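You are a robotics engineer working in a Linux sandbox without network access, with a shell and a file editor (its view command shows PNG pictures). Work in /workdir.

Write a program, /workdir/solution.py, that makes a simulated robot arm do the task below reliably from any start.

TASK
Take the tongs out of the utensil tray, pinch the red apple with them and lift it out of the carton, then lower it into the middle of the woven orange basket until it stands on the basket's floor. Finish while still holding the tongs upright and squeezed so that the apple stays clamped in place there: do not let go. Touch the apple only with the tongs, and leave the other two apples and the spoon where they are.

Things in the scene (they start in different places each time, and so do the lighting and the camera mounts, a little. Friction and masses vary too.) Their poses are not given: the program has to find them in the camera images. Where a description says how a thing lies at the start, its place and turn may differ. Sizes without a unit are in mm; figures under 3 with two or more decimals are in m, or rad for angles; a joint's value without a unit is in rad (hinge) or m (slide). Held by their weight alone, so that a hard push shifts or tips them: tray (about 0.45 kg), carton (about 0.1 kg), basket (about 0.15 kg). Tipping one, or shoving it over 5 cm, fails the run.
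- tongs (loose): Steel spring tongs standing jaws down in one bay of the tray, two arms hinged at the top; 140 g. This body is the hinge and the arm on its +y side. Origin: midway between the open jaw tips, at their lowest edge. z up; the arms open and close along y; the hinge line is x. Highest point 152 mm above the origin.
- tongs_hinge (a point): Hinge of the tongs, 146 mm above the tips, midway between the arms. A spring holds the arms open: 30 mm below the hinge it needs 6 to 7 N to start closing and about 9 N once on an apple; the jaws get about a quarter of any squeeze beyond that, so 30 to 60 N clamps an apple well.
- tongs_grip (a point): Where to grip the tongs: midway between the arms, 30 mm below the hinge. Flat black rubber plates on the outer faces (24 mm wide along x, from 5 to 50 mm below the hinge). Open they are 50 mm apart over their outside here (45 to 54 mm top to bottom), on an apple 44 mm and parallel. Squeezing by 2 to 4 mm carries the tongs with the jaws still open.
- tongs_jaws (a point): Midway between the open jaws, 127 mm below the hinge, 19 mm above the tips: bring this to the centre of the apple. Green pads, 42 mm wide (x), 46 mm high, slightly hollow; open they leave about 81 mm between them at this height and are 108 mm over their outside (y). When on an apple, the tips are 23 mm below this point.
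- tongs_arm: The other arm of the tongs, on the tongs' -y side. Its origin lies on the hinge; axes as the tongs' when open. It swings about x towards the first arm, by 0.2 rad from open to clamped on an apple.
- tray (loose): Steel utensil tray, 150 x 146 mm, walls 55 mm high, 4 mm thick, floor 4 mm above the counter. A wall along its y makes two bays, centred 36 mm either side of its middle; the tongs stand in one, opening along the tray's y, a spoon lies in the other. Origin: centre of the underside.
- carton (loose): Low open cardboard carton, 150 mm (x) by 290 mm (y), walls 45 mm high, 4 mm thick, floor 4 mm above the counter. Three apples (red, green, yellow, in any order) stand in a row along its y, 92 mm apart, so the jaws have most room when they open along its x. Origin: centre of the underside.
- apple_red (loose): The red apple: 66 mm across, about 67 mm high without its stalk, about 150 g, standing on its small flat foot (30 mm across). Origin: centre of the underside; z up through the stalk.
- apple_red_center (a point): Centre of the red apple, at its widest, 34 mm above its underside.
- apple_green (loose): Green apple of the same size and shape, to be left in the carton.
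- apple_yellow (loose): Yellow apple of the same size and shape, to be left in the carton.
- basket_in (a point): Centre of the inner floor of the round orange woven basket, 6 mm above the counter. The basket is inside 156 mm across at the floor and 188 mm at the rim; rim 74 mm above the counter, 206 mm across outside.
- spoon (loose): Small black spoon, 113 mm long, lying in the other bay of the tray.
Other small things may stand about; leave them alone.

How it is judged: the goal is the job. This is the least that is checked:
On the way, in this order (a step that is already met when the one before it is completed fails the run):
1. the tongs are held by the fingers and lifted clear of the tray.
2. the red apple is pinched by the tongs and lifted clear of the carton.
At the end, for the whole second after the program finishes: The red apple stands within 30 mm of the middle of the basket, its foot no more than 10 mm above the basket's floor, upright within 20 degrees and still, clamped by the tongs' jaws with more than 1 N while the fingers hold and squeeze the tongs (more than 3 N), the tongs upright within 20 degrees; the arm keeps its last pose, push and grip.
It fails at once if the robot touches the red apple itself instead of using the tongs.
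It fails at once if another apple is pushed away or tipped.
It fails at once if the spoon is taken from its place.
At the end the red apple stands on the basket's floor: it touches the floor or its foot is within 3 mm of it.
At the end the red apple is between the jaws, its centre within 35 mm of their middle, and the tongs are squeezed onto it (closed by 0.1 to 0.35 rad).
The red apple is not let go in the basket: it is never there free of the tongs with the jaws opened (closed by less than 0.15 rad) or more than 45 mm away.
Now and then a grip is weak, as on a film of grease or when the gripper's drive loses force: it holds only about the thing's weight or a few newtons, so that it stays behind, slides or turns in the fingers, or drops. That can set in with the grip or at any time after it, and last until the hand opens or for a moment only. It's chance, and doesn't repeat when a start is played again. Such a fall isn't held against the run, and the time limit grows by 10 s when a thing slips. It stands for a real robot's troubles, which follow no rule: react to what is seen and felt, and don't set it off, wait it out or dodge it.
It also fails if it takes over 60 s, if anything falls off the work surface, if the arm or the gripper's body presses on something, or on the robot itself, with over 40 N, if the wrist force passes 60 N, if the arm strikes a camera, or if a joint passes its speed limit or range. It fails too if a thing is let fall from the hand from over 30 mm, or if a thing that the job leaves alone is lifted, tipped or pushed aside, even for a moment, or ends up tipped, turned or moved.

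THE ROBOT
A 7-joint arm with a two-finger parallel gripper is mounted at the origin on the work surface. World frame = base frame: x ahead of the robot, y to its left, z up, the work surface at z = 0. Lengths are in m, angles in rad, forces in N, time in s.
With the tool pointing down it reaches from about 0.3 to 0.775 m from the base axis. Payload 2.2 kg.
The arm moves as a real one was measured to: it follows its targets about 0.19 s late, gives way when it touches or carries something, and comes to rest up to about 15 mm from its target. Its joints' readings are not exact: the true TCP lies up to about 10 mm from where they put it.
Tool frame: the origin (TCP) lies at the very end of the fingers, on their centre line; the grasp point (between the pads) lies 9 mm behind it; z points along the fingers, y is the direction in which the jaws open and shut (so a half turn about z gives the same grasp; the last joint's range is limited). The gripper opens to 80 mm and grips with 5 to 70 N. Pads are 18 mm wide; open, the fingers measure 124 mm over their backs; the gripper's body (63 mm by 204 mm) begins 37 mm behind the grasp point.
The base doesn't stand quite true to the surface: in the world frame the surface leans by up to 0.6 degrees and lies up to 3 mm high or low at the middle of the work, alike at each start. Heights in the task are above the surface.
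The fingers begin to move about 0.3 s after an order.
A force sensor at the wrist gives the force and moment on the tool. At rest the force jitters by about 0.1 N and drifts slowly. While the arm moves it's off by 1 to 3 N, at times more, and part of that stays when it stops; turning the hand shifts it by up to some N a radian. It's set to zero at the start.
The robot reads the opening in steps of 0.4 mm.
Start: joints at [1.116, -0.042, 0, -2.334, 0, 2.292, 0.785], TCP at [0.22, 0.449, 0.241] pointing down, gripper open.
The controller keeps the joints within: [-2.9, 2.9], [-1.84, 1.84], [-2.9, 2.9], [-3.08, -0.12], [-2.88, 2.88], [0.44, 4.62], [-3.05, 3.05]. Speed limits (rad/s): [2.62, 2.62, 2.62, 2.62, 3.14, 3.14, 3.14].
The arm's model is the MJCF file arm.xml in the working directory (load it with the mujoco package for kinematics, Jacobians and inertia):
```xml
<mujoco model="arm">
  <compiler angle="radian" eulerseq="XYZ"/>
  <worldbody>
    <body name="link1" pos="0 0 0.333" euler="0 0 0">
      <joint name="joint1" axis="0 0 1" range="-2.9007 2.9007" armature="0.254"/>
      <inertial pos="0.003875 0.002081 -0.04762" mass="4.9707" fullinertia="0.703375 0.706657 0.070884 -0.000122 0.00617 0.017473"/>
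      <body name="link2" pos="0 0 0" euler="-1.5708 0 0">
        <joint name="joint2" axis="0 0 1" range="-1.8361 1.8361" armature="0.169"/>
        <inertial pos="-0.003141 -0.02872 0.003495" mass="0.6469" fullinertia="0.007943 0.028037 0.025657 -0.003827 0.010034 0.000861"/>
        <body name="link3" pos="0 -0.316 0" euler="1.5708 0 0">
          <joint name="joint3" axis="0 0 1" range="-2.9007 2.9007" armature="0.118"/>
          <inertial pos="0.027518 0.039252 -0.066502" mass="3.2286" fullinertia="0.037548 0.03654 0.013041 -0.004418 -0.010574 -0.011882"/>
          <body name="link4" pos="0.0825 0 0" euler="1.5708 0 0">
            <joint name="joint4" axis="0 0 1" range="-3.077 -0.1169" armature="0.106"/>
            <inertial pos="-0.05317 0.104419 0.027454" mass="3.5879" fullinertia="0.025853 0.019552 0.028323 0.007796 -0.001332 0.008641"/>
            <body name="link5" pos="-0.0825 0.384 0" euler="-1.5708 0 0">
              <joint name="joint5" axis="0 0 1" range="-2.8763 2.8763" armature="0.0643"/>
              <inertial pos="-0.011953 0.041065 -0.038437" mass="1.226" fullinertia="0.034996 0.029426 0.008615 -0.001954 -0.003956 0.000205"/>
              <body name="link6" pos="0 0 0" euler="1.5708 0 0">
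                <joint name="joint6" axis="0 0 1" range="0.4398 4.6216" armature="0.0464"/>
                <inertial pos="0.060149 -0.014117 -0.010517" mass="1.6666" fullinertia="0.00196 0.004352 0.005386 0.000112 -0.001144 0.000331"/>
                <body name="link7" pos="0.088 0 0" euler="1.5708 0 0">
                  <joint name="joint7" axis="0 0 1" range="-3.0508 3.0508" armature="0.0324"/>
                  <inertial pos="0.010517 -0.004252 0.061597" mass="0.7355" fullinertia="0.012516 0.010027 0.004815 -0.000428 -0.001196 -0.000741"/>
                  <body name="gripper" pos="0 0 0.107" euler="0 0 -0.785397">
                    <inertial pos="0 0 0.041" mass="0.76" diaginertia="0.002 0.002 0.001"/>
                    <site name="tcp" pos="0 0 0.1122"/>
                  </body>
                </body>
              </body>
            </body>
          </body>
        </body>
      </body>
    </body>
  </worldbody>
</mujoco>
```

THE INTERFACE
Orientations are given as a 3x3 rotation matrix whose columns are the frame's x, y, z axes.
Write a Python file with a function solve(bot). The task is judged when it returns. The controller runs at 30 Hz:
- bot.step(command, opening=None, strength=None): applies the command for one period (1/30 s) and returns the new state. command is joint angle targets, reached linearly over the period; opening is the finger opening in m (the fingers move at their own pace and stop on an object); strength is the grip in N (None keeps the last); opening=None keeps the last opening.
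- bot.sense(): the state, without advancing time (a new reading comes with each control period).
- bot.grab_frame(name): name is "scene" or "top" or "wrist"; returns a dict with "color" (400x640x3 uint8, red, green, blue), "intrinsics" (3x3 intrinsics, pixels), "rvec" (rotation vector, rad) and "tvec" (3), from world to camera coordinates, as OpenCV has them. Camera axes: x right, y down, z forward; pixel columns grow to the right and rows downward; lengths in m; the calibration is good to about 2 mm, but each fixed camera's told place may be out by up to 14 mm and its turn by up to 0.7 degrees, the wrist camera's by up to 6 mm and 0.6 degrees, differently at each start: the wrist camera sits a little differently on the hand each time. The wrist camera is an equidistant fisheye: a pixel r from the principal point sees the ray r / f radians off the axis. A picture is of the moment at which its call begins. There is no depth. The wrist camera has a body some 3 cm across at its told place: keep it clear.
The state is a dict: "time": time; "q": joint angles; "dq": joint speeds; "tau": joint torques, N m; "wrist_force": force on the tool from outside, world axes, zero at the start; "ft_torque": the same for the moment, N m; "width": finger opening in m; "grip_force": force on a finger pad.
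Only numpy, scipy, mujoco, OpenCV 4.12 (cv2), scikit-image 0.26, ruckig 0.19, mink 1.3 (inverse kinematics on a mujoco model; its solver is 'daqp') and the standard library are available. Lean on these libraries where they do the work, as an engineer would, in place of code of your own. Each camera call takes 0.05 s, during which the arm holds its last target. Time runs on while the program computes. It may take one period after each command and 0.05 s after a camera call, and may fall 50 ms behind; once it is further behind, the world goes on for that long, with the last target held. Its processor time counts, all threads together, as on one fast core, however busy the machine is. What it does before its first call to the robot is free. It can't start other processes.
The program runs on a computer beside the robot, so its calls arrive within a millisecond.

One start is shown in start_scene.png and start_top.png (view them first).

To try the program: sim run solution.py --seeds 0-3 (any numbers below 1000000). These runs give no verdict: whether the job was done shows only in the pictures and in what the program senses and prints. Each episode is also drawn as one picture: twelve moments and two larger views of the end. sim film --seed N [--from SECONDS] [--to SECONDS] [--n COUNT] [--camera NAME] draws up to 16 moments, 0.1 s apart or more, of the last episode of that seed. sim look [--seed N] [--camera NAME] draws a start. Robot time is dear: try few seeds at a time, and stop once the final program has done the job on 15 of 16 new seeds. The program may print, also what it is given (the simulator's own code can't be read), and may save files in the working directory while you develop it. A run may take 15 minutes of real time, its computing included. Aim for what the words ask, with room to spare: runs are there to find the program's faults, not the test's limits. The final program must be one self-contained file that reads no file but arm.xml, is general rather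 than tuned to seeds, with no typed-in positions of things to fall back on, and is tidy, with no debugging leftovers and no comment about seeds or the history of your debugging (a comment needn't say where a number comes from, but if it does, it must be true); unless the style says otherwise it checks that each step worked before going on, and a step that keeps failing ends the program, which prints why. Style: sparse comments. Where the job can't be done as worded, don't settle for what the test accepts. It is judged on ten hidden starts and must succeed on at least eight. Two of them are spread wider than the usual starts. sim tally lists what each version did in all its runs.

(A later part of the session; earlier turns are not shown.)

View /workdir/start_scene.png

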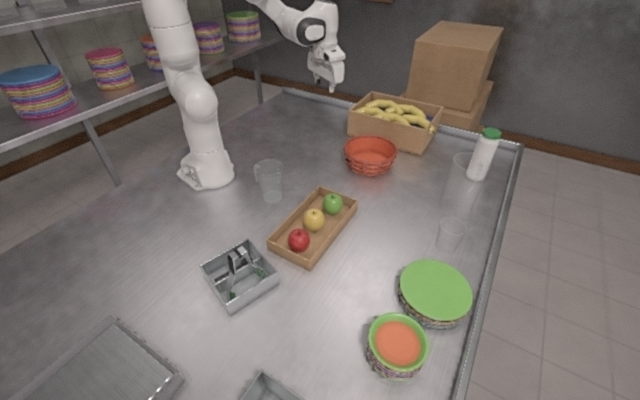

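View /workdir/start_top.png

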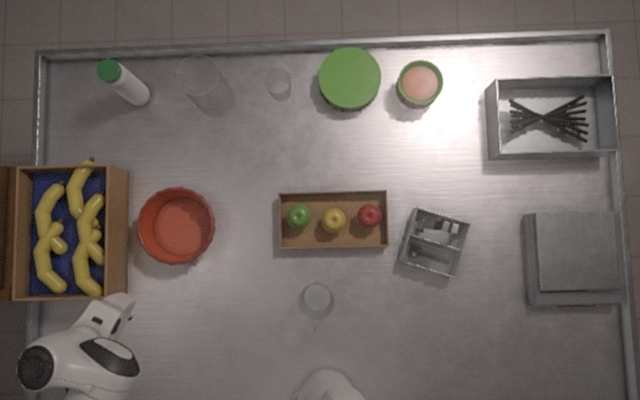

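```bash
cd /workdir; python dev/show.py 20 20 48; cp m1.png m2.png;  python dev/show.py 21 0 10
```

View /workdir/m2.png

View /workdir/pics/film_18_21.png

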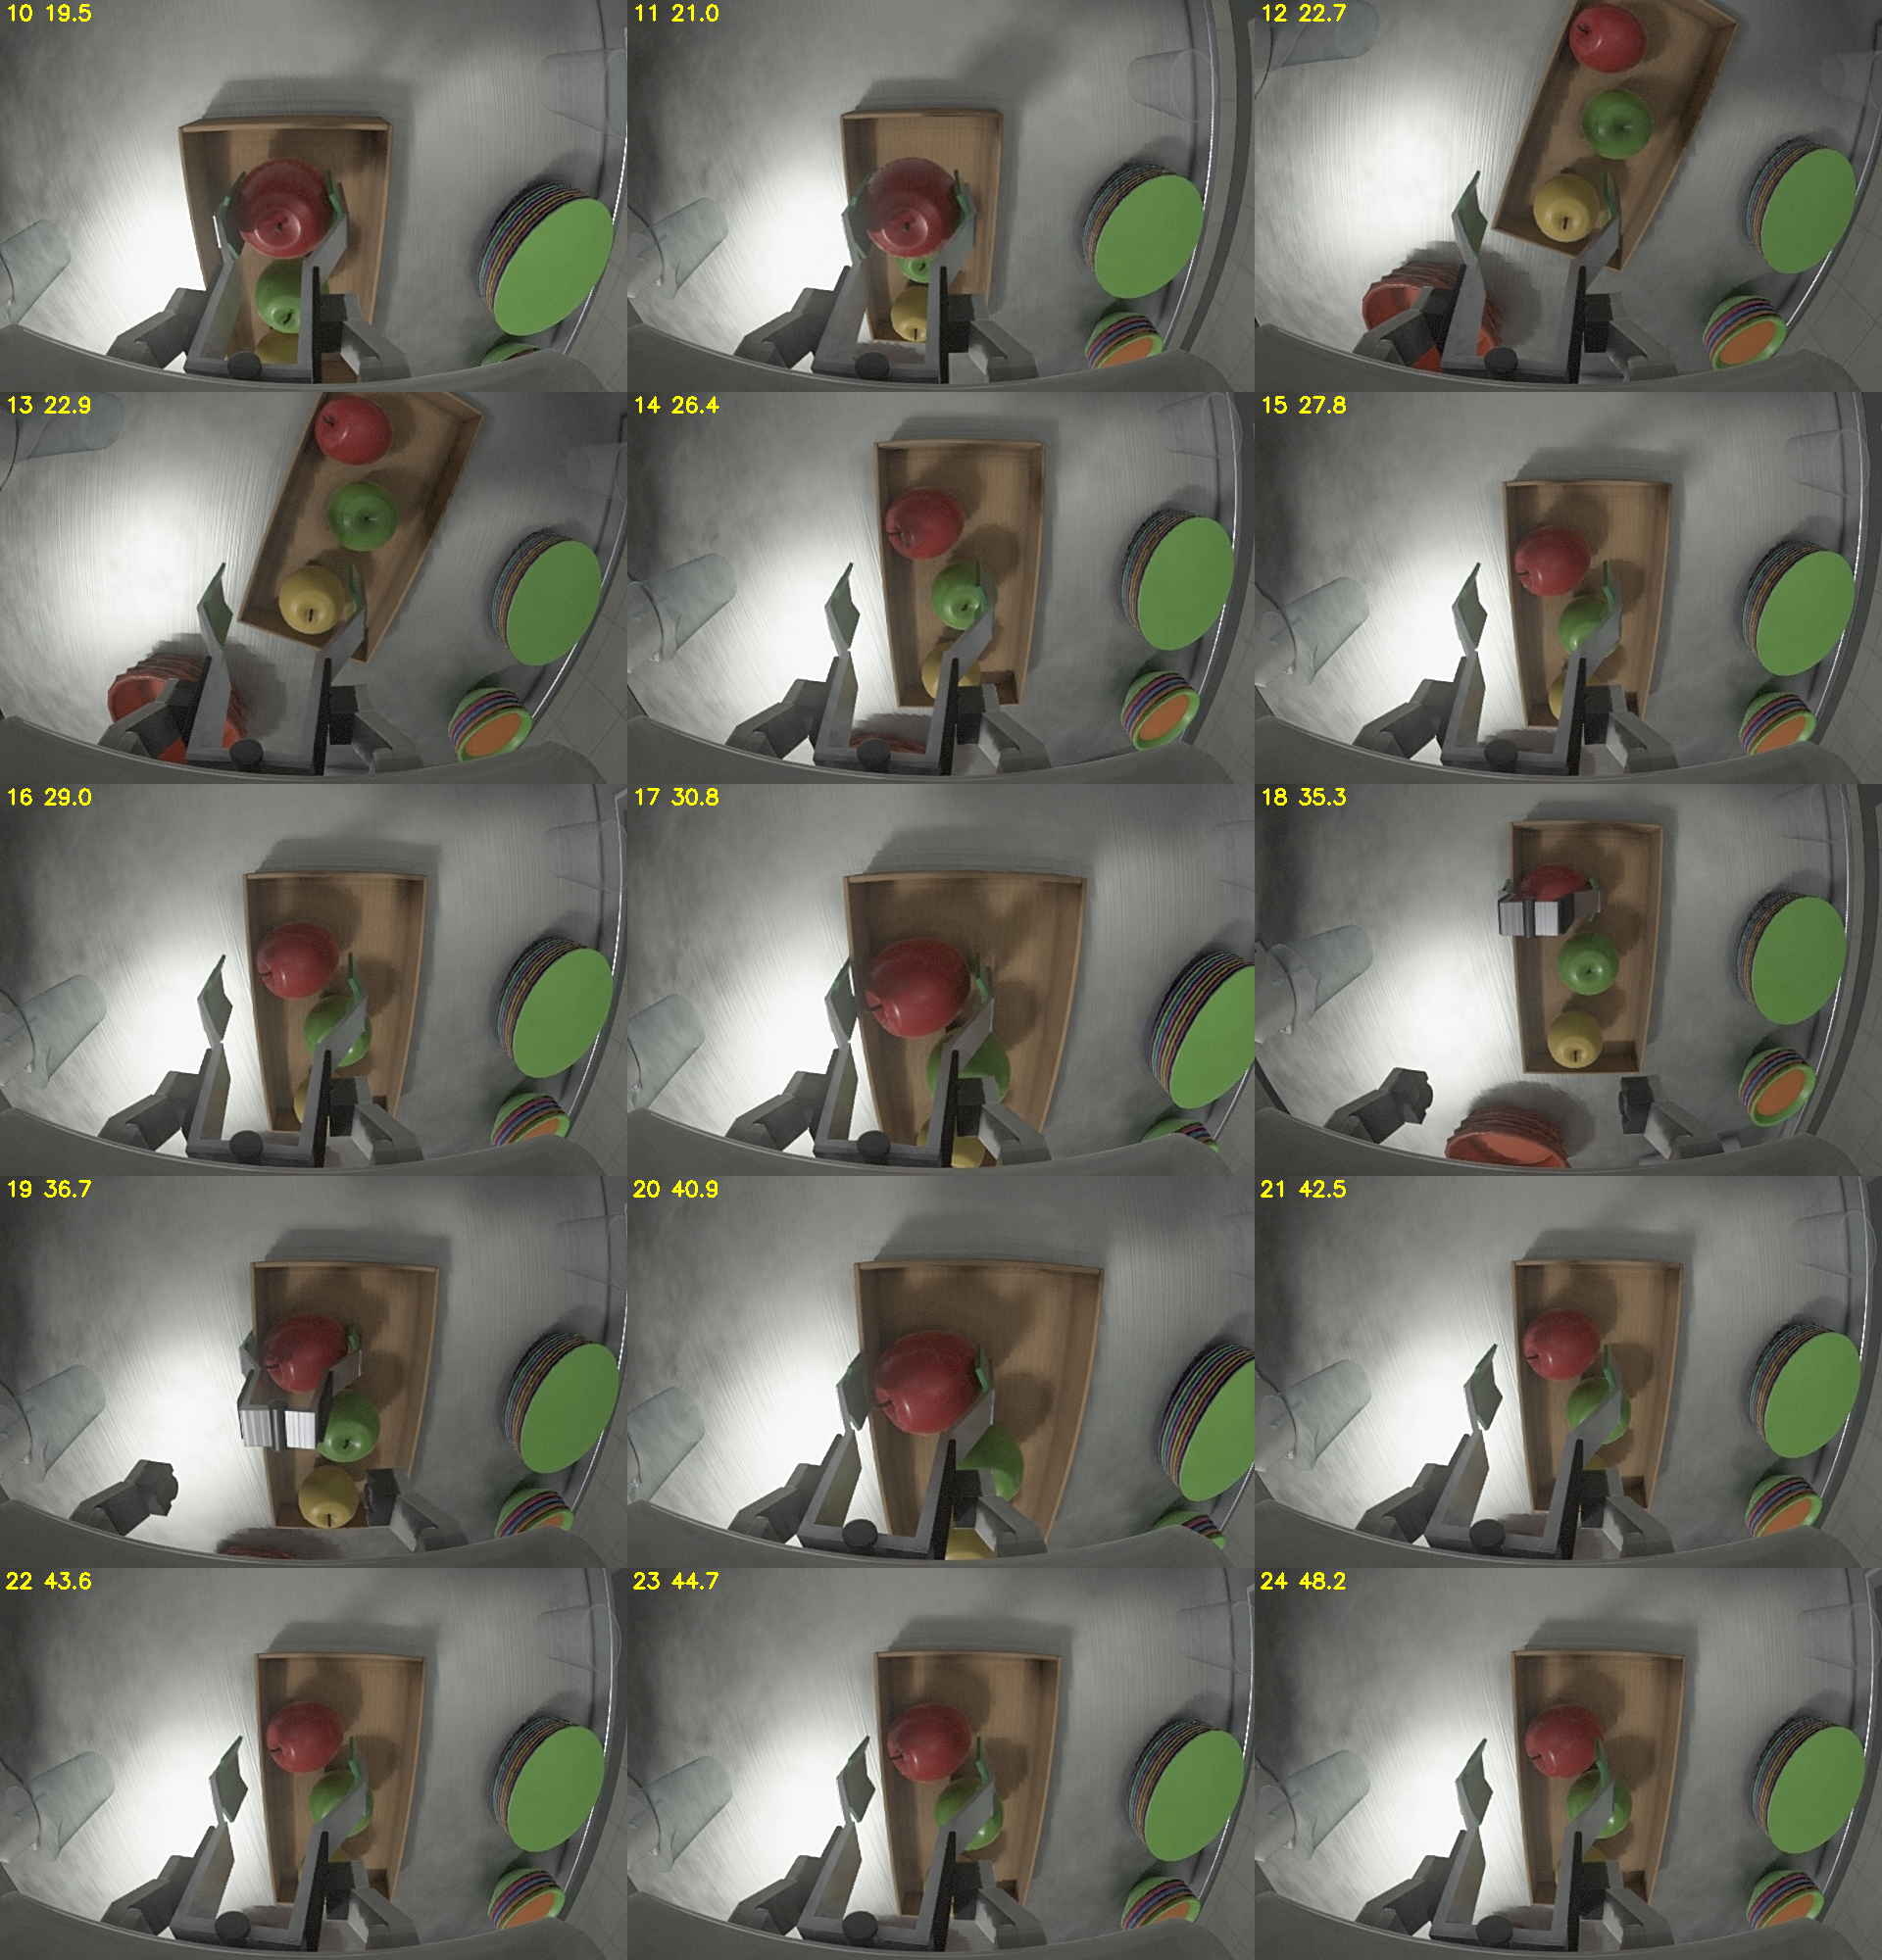

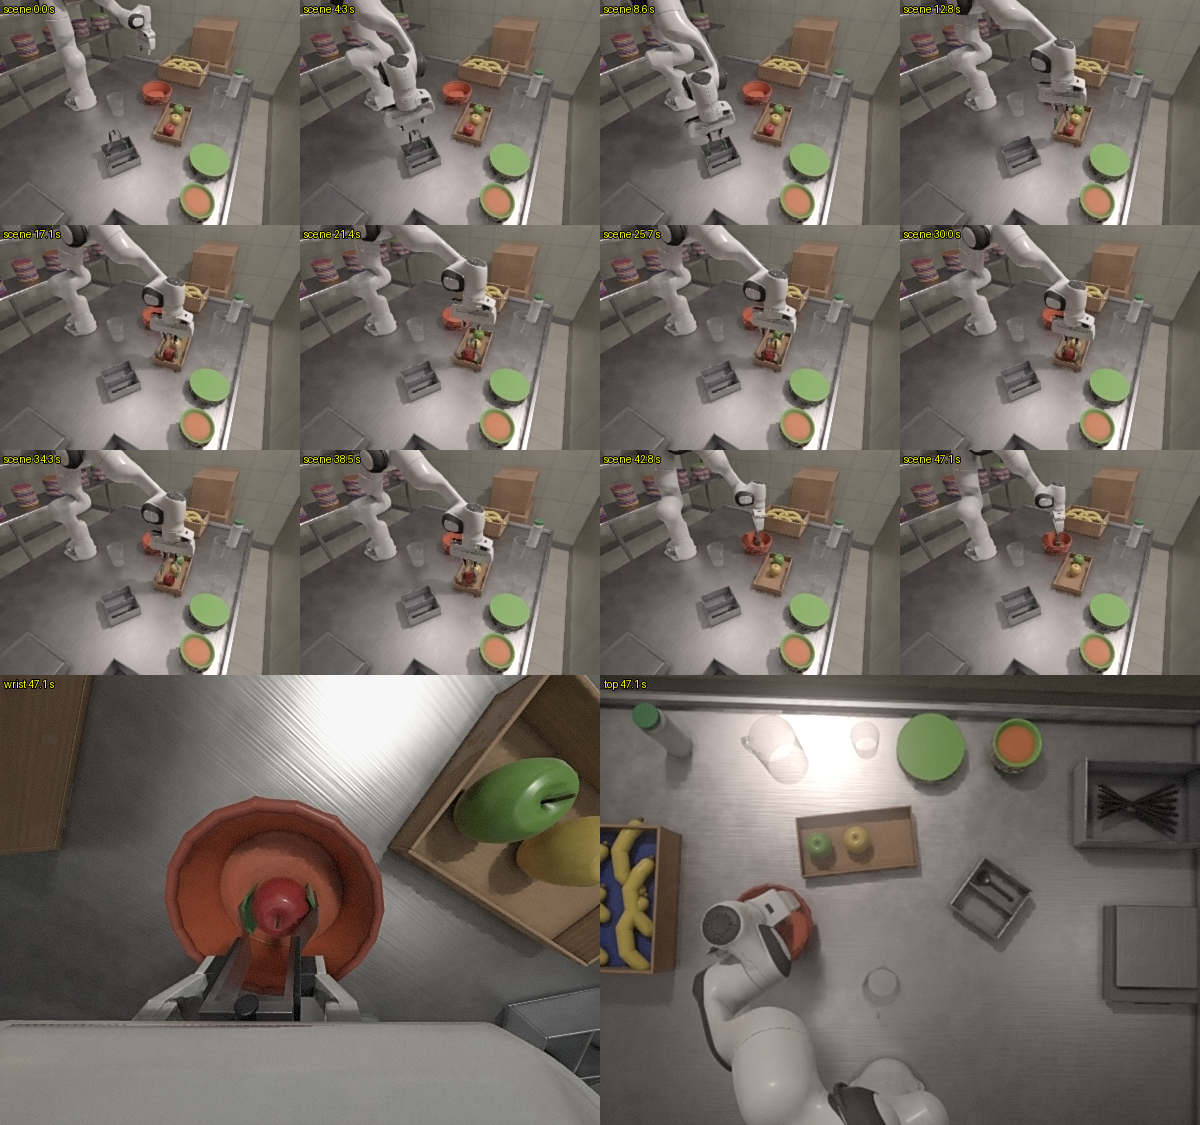

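```bash
cd /workdir; python - <<'E'
s=open('solution.py').read()
def rep(a,b):
    global s
    assert a in s,a
    s=s.replace(a,b)
rep("HINGE_OVER_TCP = 0.033  # leaves 7 mm between the tongs and the gripper's body","HINGE_OVER_TCP = 0.0315  # leaves room under the gripper's body: the hinge rises as the tongs close")
rep("OPEN, JAWS_OPEN = 0.08, 0.0483","OPEN, JAWS_OPEN, PARALLEL = 0.08, 0.0481, 0.0437  # finger openings")
rep("LIGHT, FIRM, CLAMP = 14.0, 30.0, 50.0","LIGHT, CLAMP = 14.0, 50.0")
rep("""            # Squeezed, the tongs are widest at the top and hang safely; the apple is seen ahead of them.
            arm.squeeze(FIRM)
""","""            # With their plates parallel the tongs are held more firmly than open.
            arm.fingers(PARALLEL, speed=0.03)
""")
rep("def squeeze(self, strength):","def clamp(self):"); rep("np.linspace(LIGHT, strength, 6)","np.linspace(LIGHT, CLAMP, 6)"); rep("arm.squeeze(CLAMP)","arm.clamp()")
rep("        if match < 0.3:\n            if self.ground","        if match < 0.26:\n            if self.ground"); rep("match < 0.28","match < 0.24")
rep("        self.hold = None\n\n","        self.hold = None\n        self.apple_fell = False\n\n")
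rep("        self.arm.load = TONGS_WEIGHT\n        self.find","        self.arm.load, self.apple_fell = TONGS_WEIGHT, True\n        self.find")
rep('''        if self.arm.empty():
            self.let_go''','''        if self.arm.empty():
            self.apple_fell |= self.arm.load > TONGS_WEIGHT
            self.let_go''')
rep('''        if np.linalg.norm(apple[:2] - (self.basket if basket is None else basket)) > 0.02:''','''        off_centre = np.linalg.norm(apple[:2] - (self.basket if basket is None else basket))
        if off_centre > 0.02:''')
rep('''        if not self.clamping():
            self.check_apple()

''','''        if not self.clamping():
            self.check_apple()
        print(f"Done: the apple stands {1000 * off_centre:.0f} mm from the basket's middle, "
              f"the tongs squeezed with {arm.state['grip_force']:.0f} N.")
        if self.apple_fell:
            print("The apple fell on the way; whether it is still upright was not checked.")

''')
rep('''        print("Done: the apple stands in the basket, clamped by the tongs.")\n''','')
rep("        self.place_apple()\n                return","        self.place_apple()\n                return") if False else None
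open('dev/dbg_solution.py','w').write(s)
s=''.join(l for l in s.splitlines(True) if '#DBG' not in l)
open('solution.py','w').write(s)
E
cat solution.py; awk 'length>120' solution.py
```

```bash
cd /workdir; for s in $(seq 50 109); do f=$(sim look --seed $s --camera top | sed 's/picture: //'); mv $f data/look/top_$s.png; done; sed -i 's/find_tray(v),/(lambda t:(np.array(t[0][:2]),t[0][2]))(find_trays(v)),/; s/range(10,50)/range(50,110)/; s/range(0,40,5)/range(0,60,5)/' dev/toptest.py; python dev/toptest.py
```

View /workdir/m0.png

```text
"""Take the tongs from the tray, pinch the red apple and stand it in the basket."""
from collections import deque

import cv2
import mink
import mujoco
import numpy as np
import ruckig
from scipy.optimize import differential_evolution, least_squares
from scipy.spatial.transform import Rotation

DT = 1 / 30
UP = np.array([0.0, 0.0, 1.0])

FLOOR = 0.004  # of the tray and of the carton
TRAY_RIM, TRAY_BAY = 0.055, 0.036
BASKET_FLOOR, BASKET_RIM = 0.006, 0.074
APPLE_CENTRE = 0.034
HINGE, JAWS = 0.146, 0.019  # above the tongs' tips
HINGE_OVER_TCP = 0.0315  # leaves room under the gripper's body: the hinge rises as the tongs close
TRAVEL = 0.105  # height of the tips on the way
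TONGS_WEIGHT, APPLE_WEIGHT = 1.4, 1.5

OPEN, JAWS_OPEN, PARALLEL = 0.08, 0.0481, 0.0437  # finger openings
SHUT = 0.0412  # any narrower and the empty tongs rise against the gripper's body
ON_APPLE = 0.0422, 0.0465
LIGHT, CLAMP = 14.0, 50.0
ATTEMPTS = 5

RED, ORANGE, BROWN = (-20, 7), (7, 20), (21, 38)  # hues in degrees


class Failed(Exception):
    """The job cannot go on."""


class Retry(Exception):
    """A step did not work but can be tried again."""


# ---------------------------------------------------------------- arm

def hand_rotation(yaw, pitch=0.0):
    return Rotation.from_euler("ZY", [yaw, pitch]).as_matrix() @ np.diag([1.0, -1.0, -1.0])


class Arm:
    """Straight-line moves of the pose (x, y, z, yaw, pitch), compensating the arm's soft servo."""

    FRICTION = np.array([0.8, 0.9, 0.63, 0.77, 0.63, 0.72, 0.43])
    JOINT_K = np.diag([40.0, 30, 50, 25, 35, 25, 10])
    JOINT_D = np.diag([4.6, 6.8, 5.7, 5.7, 3.4, 2.3, 1.1])
    TOOL_K = np.diag([500.0] * 3 + [30.0] * 3)
    TOOL_D = np.diag([41.0] * 3 + [3.2] * 3)
    SAG = 3.3

    def __init__(self, bot):
        self.bot = bot
        self.model = mujoco.MjModel.from_xml_path("arm.xml")
        self.data = mujoco.MjData(self.model)
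        self.plan = mink.Configuration(self.model)
        self.reach = mink.FrameTask("tcp", "site", position_cost=1.0, orientation_cost=0.5)
        self.posture = mink.PostureTask(self.model, cost=[0, 0, 0.02, 0, 0, 0, 0])
        self.posture.set_target(np.zeros(7))
        self.limits = [mink.ConfigurationLimit(self.model, min_distance_from_limits=0.04)]
        self.state = bot.sense()
        q = np.array(self.state["q"])
        self.plan.update(q)
        p, R = self.tcp()
        self.pose = np.r_[p, np.arctan2(R[1, 0], R[0, 0]), 0.0]
        self.history = deque([q] * 8, maxlen=8)
        self.forces = deque([np.zeros(3)], maxlen=8)
        self.heading = np.zeros(7)
        self.trim = np.zeros(7)
        self.load = 0.0
        self.velocity = self.acceleration = [0.0] * 5
        self.opening, self.strength = OPEN, LIGHT

    def tcp(self):
        self.data.qpos[:] = self.state["q"]
        mujoco.mj_kinematics(self.model, self.data)
        return self.data.site_xpos[0].copy(), self.data.site_xmat[0].reshape(3, 3).copy()

    def force(self, n=8):
        return np.mean(list(self.forces)[-n:], axis=0)

    def step(self, integrate=True):
        goal = mink.SO3.from_matrix(hand_rotation(*self.pose[3:]))
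        self.reach.set_target(mink.SE3.from_rotation_and_translation(goal, self.pose[:3]))
        for _ in range(2):
            v = mink.solve_ik(self.plan, [self.reach, self.posture], DT, "daqp", 1e-6, limits=self.limits)
            self.plan.integrate_inplace(v, DT)
        q, past = self.plan.q, self.history
        speed = (q - past[-1]) / DT
        acceleration = (q - 2 * past[-1] + past[-2]) / DT**2
        past.append(q)
        self.heading = np.clip(self.heading + speed * DT / 0.001, -1, 1)

        J, inertial = np.zeros((6, 7)), np.zeros(7)
        mujoco.mj_jacBody(self.model, self.plan.data, J[:3], J[3:], self.model.body("gripper").id)
        mujoco.mj_crb(self.model, self.plan.data)
        mujoco.mj_mulM(self.model, self.plan.data, inertial, acceleration)
        torque = (self.FRICTION * self.heading + inertial + J[2] * (self.SAG + self.load)
                  + (self.JOINT_D + J.T @ self.TOOL_D @ J) @ speed)
        lead = np.linalg.solve(self.JOINT_K + J.T @ self.TOOL_K @ J, torque)

        error = np.clip(past[-4] - self.state["q"], -0.03, 0.03)
        if integrate:
            pace = np.abs(past[-1] - past[0]).max() / (7 * DT)
            self.trim = np.clip(self.trim + 2 * DT * error / (1 + (pace / 0.3) ** 2), -0.04, 0.04)
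        self.state = self.bot.step(q + lead + self.trim + 0.7 * error, self.opening, self.strength)
        self.forces.append(np.array(self.state["wrist_force"]))

    def wait(self, seconds, integrate=True):
        for _ in range(round(seconds / DT)):
            self.step(integrate)

    def follow(self, goal, speed, stop=None):
        """Go to goal, or brake if it is None. Returns False as soon as stop() holds."""
        inp = ruckig.InputParameter(5)
        inp.current_position = list(self.pose)
        inp.current_velocity, inp.current_acceleration = self.velocity, self.acceleration
        if goal is None:
            inp.control_interface = ruckig.ControlInterface.Velocity
        else:
            inp.target_position = list(goal)
        inp.max_velocity = [speed] * 3 + [1.2, 0.6]
        inp.max_acceleration = [0.7] * 3 + [2.5, 1.5]
        inp.max_jerk = [2.5] * 3 + [9.0, 6.0]
        inp.synchronization = ruckig.Synchronization.Phase
        path = ruckig.Trajectory(5)
        ruckig.Ruckig(5).calculate(inp, path)
        for t in np.arange(DT, path.duration + DT, DT):
            pose, self.velocity, self.acceleration = path.at_time(min(t, path.duration))
            self.pose = np.array(pose)
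            self.step()
            if stop and stop():
                return False
        self.velocity = self.acceleration = [0.0] * 5
        return True

    def move(self, goal, speed=0.4, stop=None, settle=0.3):
        arrived = self.follow(goal, speed, stop)
        if not arrived:
            self.follow(None, speed)
        self.wait(settle, integrate=arrived)
        return arrived

    def move_z(self, z, speed=0.15, **options):
        return self.move(np.r_[self.pose[:2], z, self.pose[3:]], speed, **options)

    def lower(self, z, speed, limit, **options):
        """Go down to z. Returns False if something pushes back with more than limit first."""
        before = self.force()[2]
        return self.move_z(z, speed, stop=lambda: self.force(3)[2] - before > limit, **options)

    def nearest_yaw(self, yaw, xy):
        """Of the yaws half a turn apart, the nearest that keeps the last joint well inside its range at xy."""
        neutral = np.arctan2(xy[1], xy[0]) + np.pi / 4
        options = [a for a in yaw + np.pi * np.arange(-2, 3) if abs(a - neutral) < 2.6]
        return min(options, key=lambda a: abs(a - self.pose[3]))

    def fingers(self, opening, speed=0.1):
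        self.strength = LIGHT
        start = self.state["width"]
        for self.opening in np.linspace(start, opening, 2 + int(abs(opening - start) / speed / DT))[1:]:
            self.step()
        self.wait(0.45)

    def clamp(self):
        self.fingers(SHUT, speed=0.03)
        for self.strength in np.linspace(LIGHT, CLAMP, 6):
            self.step()
        self.wait(0.1)

    def empty(self):
        return self.state["grip_force"] < 0.5 and self.state["width"] < self.opening + 0.001


# ---------------------------------------------------------------- pictures

class View:
    """One picture with its camera model."""

    def __init__(self, frame, fisheye):
        self.rgb = frame["color"]
        self.K = np.array(frame["intrinsics"])
        self.R = cv2.Rodrigues(np.array(frame["rvec"], float))[0]
        self.centre = -self.R.T @ np.array(frame["tvec"])
        self.fisheye = fisheye
        self.fields = {}

    def project(self, points):
        X = (points - self.centre) @ self.R.T
        r = np.hypot(X[..., 0], X[..., 1]) + 1e-9
        scale = np.arctan2(r, X[..., 2]) / r if self.fisheye else 1 / X[..., 2]
        return X[..., :2] * scale[..., None] * np.diag(self.K)[:2] + self.K[:2, 2]

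    def rays(self, pixels):
        a = (pixels - self.K[:2, 2]) / np.diag(self.K)[:2]
        r = np.linalg.norm(a, axis=-1, keepdims=True) + 1e-9
        angle = r if self.fisheye else np.arctan(r)
        return np.concatenate([a / r * np.sin(angle), np.cos(angle)], -1) @ self.R

    def at_height(self, pixels, z):
        rays = self.rays(pixels)
        return self.centre + rays * (z - self.centre[2]) / rays[..., 2:]

    def mask(self, hues, saturation=0.24):
        smooth = cv2.GaussianBlur(self.rgb.astype(np.float32), (0, 0), 0.8)
        h, s, v = cv2.split(cv2.cvtColor(smooth, cv2.COLOR_RGB2HSV))
        return (((h - hues[0]) % 360 < hues[1] - hues[0]) & (s > saturation) & (v > 20)).astype(np.uint8)

    def contours(self, hues):
        mask = cv2.morphologyEx(self.mask(hues), cv2.MORPH_OPEN, np.ones((3, 3), np.uint8))
        found, _ = cv2.findContours(mask, cv2.RETR_EXTERNAL, cv2.CHAIN_APPROX_NONE)
        return [c[:, 0].astype(float) for c in found if cv2.contourArea(c) > 80]

    def channel(self, name):
        if name == "grey":
            return log_grey(self.rgb)
        red, green, _ = cv2.split(self.rgb.astype(np.float32))
        return np.log(np.clip(125 + 500 * (green - red) / (green + red + 20), 105, 225))

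    def edge_match(self, lines, blur, channel="grey"):
        """How well the picture's edges run along outlines of shape (..., 2, n, 3)."""
        if (channel, blur) not in self.fields:
            self.fields[channel, blur] = edge_field(self.channel(channel), blur)
        pixels = self.project(lines)
        at = pixels[..., 0, :, :]
        tx, ty = np.moveaxis(pixels[..., 1, :, :] - at, -1, 0)
        grid = at.reshape(-1, *at.shape[-2:]).astype(np.float32)
        f = cv2.remap(self.fields[channel, blur], grid, None, cv2.INTER_LINEAR).reshape(at.shape)
        return ((f[..., 0] * (ty**2 - tx**2) - f[..., 1] * 2 * tx * ty) / (tx**2 + ty**2 + 1e-9)).mean(-1)


def log_grey(rgb):
    return np.log(cv2.cvtColor(rgb, cv2.COLOR_RGB2GRAY).astype(np.float32) + 25)


def edge_field(image, blur):
    """Edge direction as a doubled angle, with a strength that saturates at 1."""
    image = cv2.GaussianBlur(image, (0, 0), 0.7)
    gx, gy = cv2.Scharr(image, -1, 1, 0) / 32, cv2.Scharr(image, -1, 0, 1) / 32
    size = np.hypot(gx, gy)
    weight = 1 / ((size + 0.012) * (size + 0.05))
    return cv2.GaussianBlur(np.dstack([(gx * gx - gy * gy) * weight, 2 * gx * gy * weight]), (0, 0), blur)


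def outline(segments, n=6):
    """Points along segments given in mm, each with a second point that gives its direction."""
    a, b = np.moveaxis(np.array(segments, float) / 1000, 1, 0)
    points = a[:, None] + (np.arange(n)[:, None] + 0.5) / n * (b - a)[:, None]
    along = (b - a) / np.linalg.norm(b - a, axis=1, keepdims=True)
    return np.stack([points, points + 0.001 * along[:, None]]).reshape(2, -1, 3)


def mirrored(segments, axis):
    flip = np.where(np.arange(3) == axis, -1, 1)
    return np.concatenate([segments, np.array(segments) * flip])


def best_fit(score, start, spans, steps):
    """Maximise score(candidates, blur) on a grid about start, then refine."""
    axes = [np.arange(-round(span / step), round(span / step) + 1) * step for span, step in zip(spans, steps)]
    grid = start + np.stack(np.meshgrid(*axes), -1).reshape(-1, len(axes))
    x = grid[np.concatenate([score(part, 1.6) for part in np.array_split(grid, len(grid) // 500 + 1)]).argmax()]
    for blur, reach in ((1.6, 2.0), (0.7, 0.8)):
        bounds = np.c_[x - reach * np.array(steps), x + reach * np.array(steps)]
        fit = differential_evolution(lambda c: -score(c.T, blur), bounds, x0=x, popsize=7, maxiter=18, rng=0,
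                                     polish=False, vectorized=True, updating="deferred")
        x = fit.x
    return x, -fit.fun


def finger_outline(width):
    finger = np.array([[(9, 0, 0), (9, 14.5, 0)], [(9, 9.4, 0), (9, 9.4, -14)], [(9, 14.5, 0), (9, 14.5, -14)],
                       [(9, 0, -14), (9, 14.5, -14)], [(-9, 0, -14), (-9, 9.4, -14)],
                       [(9, 9.4, -14), (-9, 9.4, -14)]])
    return outline(mirrored(finger + [0, 500 * width, 0], 1))


TONGS_HEAD = outline(mirrored(np.concatenate([
    [[(-11, 19, 150), (11, 19, 150)], [(-13, 4, 147), (13, 4, 147)], [(-12, 22.5, 141), (12, 22.5, 141)]],
    mirrored([[(11, 5, 148), (11, 19, 150)], [(12, 22.5, 141), (12, 27, 96)]], 0)]), 1))


PIN = [(13.3, 5.2 * np.sin(a), 146 + 5.2 * np.cos(a)) for a in np.linspace(0.8, np.pi, 4)]
ARM_EDGES = np.hstack([
    outline([[(12, 22.5, 141), (12, 27, 96)], [(12, 20, 141), (12, 24.5, 96)], [(11, 15.7, 141), (11, 20.2, 96)]]),
    outline([[(12, 24.5, 96), (12, 27, 96)], *zip(PIN, PIN[1:])], 3)])
PAD_FRONT = np.hstack([
    outline([[(21, 43, -1), (21, 38.6, 43)], [(21, 46, -1), (21, 41.6, 43)]]),
    outline([[(21, 43, -1), (21, 46, -1)], [(21, 41.6, 43), (8.5, 46.5, 43)]], 3)])
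PAD_BACK = outline([[(-21, 41, 20), (-21, 38.6, 43)], [(-21, 41.6, 43), (-8.5, 46.5, 43)]], 4)


def standing(points, poses):
    """Points of the tongs at each of the poses (x, y, z, yaw)."""
    R = Rotation.from_euler("z", poses[:, 3:4]).as_matrix()
    return points @ R.transpose(0, 2, 1)[:, None] + poses[:, None, None, :3]


def in_hand(points, holds, sides=(1, -1)):
    """Points of the tongs' arms for each hold (hinge x, y, z, pitch, roll, closure), in the upright hand frame."""
    arms = []
    for side in sides:
        R = Rotation.from_euler("YX", np.c_[holds[:, 3], holds[:, 4] - side * holds[:, 5] / 2]).as_matrix()
        arms.append((points - HINGE * UP) * [1, side, 1] @ R.transpose(0, 2, 1)[:, None] + holds[:, None, None, :3])
    return np.concatenate(arms, axis=2)


def find_tongs(views, start, spans):
    def score(poses, blur):
        points = standing(TONGS_HEAD, poses)
        return np.mean([view.edge_match(points, blur) for view in views], axis=0)

    return best_fit(score, start, spans, [0.002, 0.002, 0.002, 0.06])


def find_hold(view, width, wide):
    """How the tongs sit in the fingers, and how well that matches the picture."""
    origin, R = view.hand[0], view.hand[1] * [1, -1, -1]

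    def score(holds, blur):
        pads = np.concatenate([in_hand(PAD_FRONT, holds), in_hand(PAD_BACK, holds, (1,))], axis=2)
        return (view.edge_match(in_hand(ARM_EDGES, holds) @ R.T + origin, blur)
                + 0.5 * view.edge_match(pads @ R.T + origin, blur, "green"))

    closure = np.clip((0.0505 - width) / 0.037, 0, 0.5)
    if wide:
        start, spans = [0, 0, HINGE_OVER_TCP - 0.012, 0, 0, closure], [0.012, 0, 0.018, 0.36, 0, 0.04]
    else:
        start, spans = [-0.002, 0, HINGE_OVER_TCP - 0.01, 0, 0, closure], [0.006, 0, 0.014, 0.06, 0.02, 0]
    return best_fit(score, np.array(start), spans, [0.002, 0.001, 0.002, 0.03, 0.02, 0.04])


def find_trays(top):
    """Likely poses (x, y, yaw) of the tray, best first, from its rim and middle wall in a plan view."""
< truncated lines 340-385 >
...f, -np.inf, radii[0]], [np.inf, np.inf, radii[1]]
    for scale in (3 * tolerance, tolerance / 2):
        circle = least_squares(misses, circle, bounds=bounds, loss="cauchy", f_scale=scale,
                               x_scale=0.01, max_nfev=15).x
    x, y = (points[np.abs(misses(circle)) < tolerance] - circle[:2]).T
    return circle[:2], len(np.unique(np.degrees(np.arctan2(y, x)) // 10)) / 36


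def find_basket(view, ground=0.0):
    fits = [fit_circle(view.at_height(c, ground + BASKET_RIM)[:, :2], (0.095, 0.111), 0.005)
            for c in view.contours(ORANGE) if len(c) > 120]
    centre, share = max(fits, key=lambda fit: fit[1], default=(None, 0))
    return centre if share > 0.4 else None


def find_apple(view, z, near=None):
    """Centre of the red apple, taken as a ball whose centre is at height z."""
    best, best_share = None, 0.4
    for contour in view.contours(RED):
        middle = view.at_height(contour.mean(0), z) - view.centre
        if near is not None and np.linalg.norm(view.centre + middle - near) > 0.06:
            continue
        facing = Rotation.align_vectors([middle], [UP])[0].as_matrix()
        rays = view.rays(contour) @ facing
        distance = np.linalg.norm(middle)
        centre, share = fit_circle(distance * rays[:, :2] / rays[:, 2:], (0.022, 0.038), 0.003)
        if share > best_share:
            ray = facing @ np.r_[centre, distance]
            best, best_share = view.centre + ray * (z - view.centre[2]) / ray[2], share
    return best


# ---------------------------------------------------------------- the job

class Job:
    def __init__(self, bot):
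        self.bot = bot
        self.arm = Arm(bot)
        self.mount = None
        self.ground = None  # height of the counter as the joints' readings have it
        self.hold = None
        self.apple_fell = False

        top = self.picture("top")
        self.first_view = self.look()
        self.trays = find_trays(top)
        self.carton, self.carton_yaw = find_carton(top)
        self.basket = find_basket(top)
        self.apple = find_apple(top, FLOOR + APPLE_CENTRE)
        if self.basket is None or self.apple is None:
            raise Failed("the basket or the red apple is not in view")
        self.next_tray()

    def next_tray(self):
        if not self.trays:
            raise Failed("no tray with tongs is in view")
        x, y, yaw = self.trays.pop(0)
        self.tongs_places = [np.array([x + bay * np.cos(yaw), y + bay * np.sin(yaw), FLOOR, yaw])
                             for bay in (-TRAY_BAY, TRAY_BAY)]
        self.tongs_spread = [0.034, 0.034, 0, 0.12]

    def picture(self, name):
        return View(self.bot.grab_frame(name), fisheye=name == "wrist")

    def look(self):
        view = self.picture("wrist")
        self.arm.state = self.bot.sense()
        view.hand = self.arm.tcp()
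        if self.mount is not None:
            view.centre = view.centre + view.hand[1] @ self.mount
        return view

    def calibrate(self, views):
        """Find where the wrist camera sits on the hand from the open fingers in its pictures."""
        fingers = finger_outline(self.arm.state["width"])

        def score(shifts, blur):
            points = fingers - shifts[:, None, None]
            return np.mean([v.edge_match(points @ v.hand[1].T + v.hand[0], blur) for v in views], axis=0)

        self.mount, match = best_fit(score, np.array([0.003, 0, 0.004]), [0.009] * 3, [0.0015] * 3)
        if match < 0.2:
            raise Failed("the fingers are not in the wrist camera's view")
        for view in views:
            view.centre = view.centre + view.hand[1] @ self.mount

    def jaws_offset(self, yaw, pitch):
        """From the TCP to the point between the jaws, with the hand so turned."""
        jaws = self.hold[:3] + Rotation.from_euler("YX", self.hold[3:5]).apply((JAWS - HINGE) * UP)
        return hand_rotation(yaw, pitch) * [1, -1, -1] @ jaws

    def jaws_at(self, point, yaw=None):
        """The hand's pose that puts the jaws at point with the tongs upright."""
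        yaw = self.arm.pose[3] if yaw is None else yaw
        pitch = -self.hold[3] if abs(self.hold[3]) > 0.06 else 0.0
        return np.r_[point - self.jaws_offset(yaw, pitch), yaw, pitch]

    def jaws(self):
        return self.arm.tcp()[0] + self.jaws_offset(*self.arm.pose[3:])

    def overhead(self, xy):
        return np.r_[xy[:2], self.ground + TRAVEL + JAWS]

    def check_tongs(self):
        """Measure the tongs in the fingers; returns the picture. An unclear picture keeps the last measure."""
        if self.arm.empty():
            self.apple_fell |= self.arm.load > TONGS_WEIGHT
            self.let_go(spread=[0.05, 0.05, 0, 0.48])
            raise Retry("the tongs left the fingers")
        view = self.look()
        for wide, enough in ((False, 0.45), (True, 0.3)):
            hold, match = find_hold(view, self.arm.state["width"], wide)
            if match > enough:
                self.hold = hold
                break
        return view

    def well_held(self):
        state = self.arm.state
        if self.hold is None or state["grip_force"] < 4 or state["width"] > JAWS_OPEN + 0.0012:
            return False
        x, _, z, pitch = self.hold[:4]
        return abs(x) < 0.011 and z > HINGE_OVER_TCP - 0.007 and abs(pitch) < 0.15

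    def clamping(self):
        return ON_APPLE[0] < self.arm.state["width"] < ON_APPLE[1] and self.arm.state["grip_force"] > 0.4 * CLAMP

    def let_go(self, spread):
        arm = self.arm
        self.tongs_places = [np.r_[arm.tcp()[0][:2], self.ground + FLOOR, arm.pose[3]]]
        self.tongs_spread = spread
        self.hold, arm.load = None, 0.0
        arm.fingers(OPEN)

    def stand_tongs(self, reason):
        """Stand the tongs, and the apple if they hold it, on the floor below, to grip them afresh."""
        arm = self.arm
        floor = self.ground + FLOOR
        if self.hold is not None and self.jaws()[2] > floor + 0.055:
            arm.move(self.jaws_at(np.r_[self.jaws()[:2], floor + 0.045]), 0.15)
        lowest = floor - 0.003 + HINGE - HINGE_OVER_TCP
        if arm.opening < JAWS_OPEN:
            arm.lower(lowest + 0.012, 0.04, 2.5)
            arm.fingers(JAWS_OPEN, speed=0.03)
        arm.lower(lowest, 0.03, 2.5)
        self.let_go(spread=[0.024, 0.024, 0, 0.24])
        raise Retry(reason)

    def lift(self, z, speed, trouble):
        """Raise the hand; tongs that slip meanwhile are stood down again."""
        self.arm.move_z(z, speed, stop=self.arm.empty)
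        self.check_tongs()
        if not self.well_held():
            self.stand_tongs(trouble)

    def locate_tongs(self):
        arm = self.arm
        middle = np.mean(self.tongs_places, axis=0)
        yaw = arm.nearest_yaw(middle[3], middle)
        if arm.pose[2] < 0.2:
            arm.move_z(0.22, settle=0)
        arm.move(np.r_[middle[:2] - 0.05 * np.array([np.cos(yaw), np.sin(yaw)]), 0.25, yaw, 0])
        above = self.look()
        if self.mount is None:
            self.calibrate([self.first_view, above])
        fits = [find_tongs([above], np.r_[place[:3], yaw], self.tongs_spread) for place in self.tongs_places]
        tongs, match = max(fits, key=lambda fit: fit[1])
        if match < 0.26:
            if self.ground is None:
                self.next_tray()
            else:
                self.tongs_spread = [0.07, 0.07, 0, 0.6]
            raise Retry("the tongs are not seen standing")

        arm.move(np.r_[tongs[:2], middle[2] + 0.185, tongs[3], 0])
        tongs, match = find_tongs([above, self.look()], tongs, [0.008, 0.008, 0.012, 0])
        if match < 0.24:
            raise Retry("the two views of the tongs disagree")
        if self.ground is None:
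            self.ground = tongs[2] - FLOOR
        return tongs

    def take_tongs(self):
        arm = self.arm
        tongs = self.locate_tongs()
        z = tongs[2] + HINGE - HINGE_OVER_TCP
        arm.move(np.r_[tongs[:2], z + 0.055, tongs[3], 0])
        if not arm.lower(z, 0.07, 5.0) and arm.tcp()[0][2] > z + 0.008:
            raise Retry("the fingers hit something on the way to the tongs")
        arm.fingers(JAWS_OPEN)
        arm.load = TONGS_WEIGHT
        self.lift(z + 0.016, 0.08, "the tongs did not come up with the fingers")
        self.lift(self.jaws_at(self.overhead(tongs))[2], 0.15, "the tongs slipped on the way up")

    def see_apple(self, view):
        apple = find_apple(view, self.ground + FLOOR + APPLE_CENTRE, near=self.apple)
        if apple is None:
            self.find_apple_again()
            raise Retry("the red apple is not below the tongs")
        self.apple = apple

    def find_apple_again(self):
        z = self.ground + FLOOR + APPLE_CENTRE
        for take in (self.look, lambda: self.picture("top"), lambda: self.picture("scene")):
            apple = find_apple(take(), z)
            if apple is not None:
                self.apple = apple
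                return
        raise Failed("the red apple is lost from view")

    def pinch_yaw(self):
        """The jaws open across the carton, or along the basket's wall if the apple lies near that."""
        away = self.apple[:2] - self.basket
        along, across = np.abs(Rotation.from_euler("z", -self.carton_yaw).apply(self.apple - [*self.carton, 0])[:2])
        if np.linalg.norm(away) < 0.18 and (along > 0.075 or across > 0.145):
            return self.arm.nearest_yaw(np.arctan2(away[1], away[0]), self.apple)
        return self.arm.nearest_yaw(self.carton_yaw + np.pi / 2, self.apple)

    def go_over_apple(self):
        arm = self.arm
        yaw = self.pinch_yaw()
        arm.move_z(self.jaws_at(self.overhead(self.apple))[2], settle=0)
        if np.linalg.norm(self.jaws()[:2] - self.apple[:2]) > 0.1:
            # With their plates parallel the tongs are held more firmly than open.
            arm.fingers(PARALLEL, speed=0.03)
            short = self.apple[:2] - 0.035 * np.array([np.cos(yaw), np.sin(yaw)])
            if not arm.move(self.jaws_at(self.overhead(short), yaw), stop=arm.empty):
                self.check_tongs()
            self.see_apple(self.look())
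        arm.move(self.jaws_at(self.overhead(self.apple), yaw), stop=arm.empty, settle=0)
        arm.fingers(JAWS_OPEN, speed=0.03)

    def pinch_apple(self):
        arm = self.arm
        self.go_over_apple()
        self.see_apple(self.check_tongs())
        arm.move(self.jaws_at(self.apple + 0.065 * UP), 0.15)
        self.see_apple(self.check_tongs())
        goal = self.jaws_at(self.apple + 0.001 * UP)
        if np.linalg.norm(self.jaws()[:2] - self.apple[:2]) > 0.0015:
            arm.move(np.r_[goal[:2], arm.pose[2], goal[3:]])
        if not arm.lower(goal[2], 0.06, 4.0) and arm.tcp()[0][2] > goal[2] + 0.008:
            raise Retry("the jaws hit something on the way down to the apple")
        self.check_tongs()
        if not self.well_held():
            self.stand_tongs("the tongs slipped on the way to the apple")

        arm.clamp()
        if arm.state["width"] < ON_APPLE[0] and not arm.empty():
            arm.fingers(JAWS_OPEN, speed=0.03)
            raise Retry("the jaws missed the apple")
        if not self.clamping():
            self.stand_tongs("the fingers do not squeeze the tongs")
        arm.load = TONGS_WEIGHT + APPLE_WEIGHT
        self.lift(arm.pose[2] + 0.016, 0.08, "the tongs slipped when lifting the apple")

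    def check_apple(self):
        """Measure the tongs and the apple in them; returns the picture and the apple's centre."""
        view = self.check_tongs()
        jaws = self.jaws()
        apple = find_apple(view, jaws[2], near=jaws)
        if self.clamping():
            return view, jaws if apple is None else apple
        self.arm.load, self.apple_fell = TONGS_WEIGHT, True
        self.find_apple_again()
        if jaws[2] < self.ground + 0.065 and not self.well_held():
            self.stand_tongs("the fingers gave way")
        self.arm.fingers(JAWS_OPEN, speed=0.03)
        raise Retry("the apple left the jaws")

    def carry(self, goal, speed):
        """Move with the apple, stopping to look whenever the grip changes."""
        while not self.arm.move(goal, speed, stop=lambda: not self.clamping()):
            self.check_apple()

    def set_down(self, z):
        """Lower the apple until the floor, expected with the hand at z, carries it."""
        arm = self.arm
        hanging = arm.force()[2]
        for _ in range(3):
            arm.lower(z - 0.018, 0.012, 2.5, settle=0.5)
            if arm.force()[2] - hanging > 2.0:
                return arm.tcp()[0][2] < z + 0.012
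        return False

    def place_apple(self):
        arm = self.arm
        lifted = self.overhead(self.jaws()) + 0.008 * UP
        self.carry(self.jaws_at(lifted), 0.15)
        self.check_apple()
        if not self.well_held():
            self.stand_tongs("the tongs slipped with the apple in them")
        # With its long side across the reach, the hand keeps clear of what stands beyond the basket.
        yaw = arm.nearest_yaw(np.arctan2(self.basket[1], self.basket[0]), self.basket)
        self.carry(self.jaws_at(np.r_[self.basket, lifted[2]], yaw), 0.3)
        view, apple = self.check_apple()
        basket = find_basket(view, self.ground)
        if basket is None:
            raise Retry("the basket is not seen below the apple")
        self.basket = basket

        goal = self.jaws_at(np.r_[basket, self.ground + BASKET_FLOOR + APPLE_CENTRE] - (apple - self.jaws()))
        self.carry(goal + [0, 0, 0.015, 0, 0], 0.15)
        arm.wait(0.2)
        standing_on_floor = self.set_down(goal[2])
        view, apple = self.check_apple()
        basket = find_basket(view, self.ground)
        if not standing_on_floor:
            raise Retry("the basket's floor was not felt where it should be")
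        off_centre = np.linalg.norm(apple[:2] - (self.basket if basket is None else basket))
        if off_centre > 0.02:
            raise Retry("the apple stands off the middle of the basket")
        arm.wait(0.2, integrate=False)
        if not self.clamping():
            self.check_apple()
        print(f"Done: the apple stands {1000 * off_centre:.0f} mm from the basket's middle, "
              f"the tongs squeezed with {arm.state['grip_force']:.0f} N.")
        if self.apple_fell:
            print("The apple fell on the way; whether it is still upright was not checked.")

    def run(self):
        for _ in range(ATTEMPTS):
            try:
                if self.hold is None:
                    self.take_tongs()
                if not self.clamping():
                    self.pinch_apple()
                self.place_apple()
                return
            except Retry as reason:
                print(f"At {self.arm.state['time']:.1f} s: {reason}.")
        raise Failed(f"no success in {ATTEMPTS} attempts")


def solve(bot):
    try:
        Job(bot).run()
    except Failed as reason:
        print(f"Stopped: {reason}.")
```

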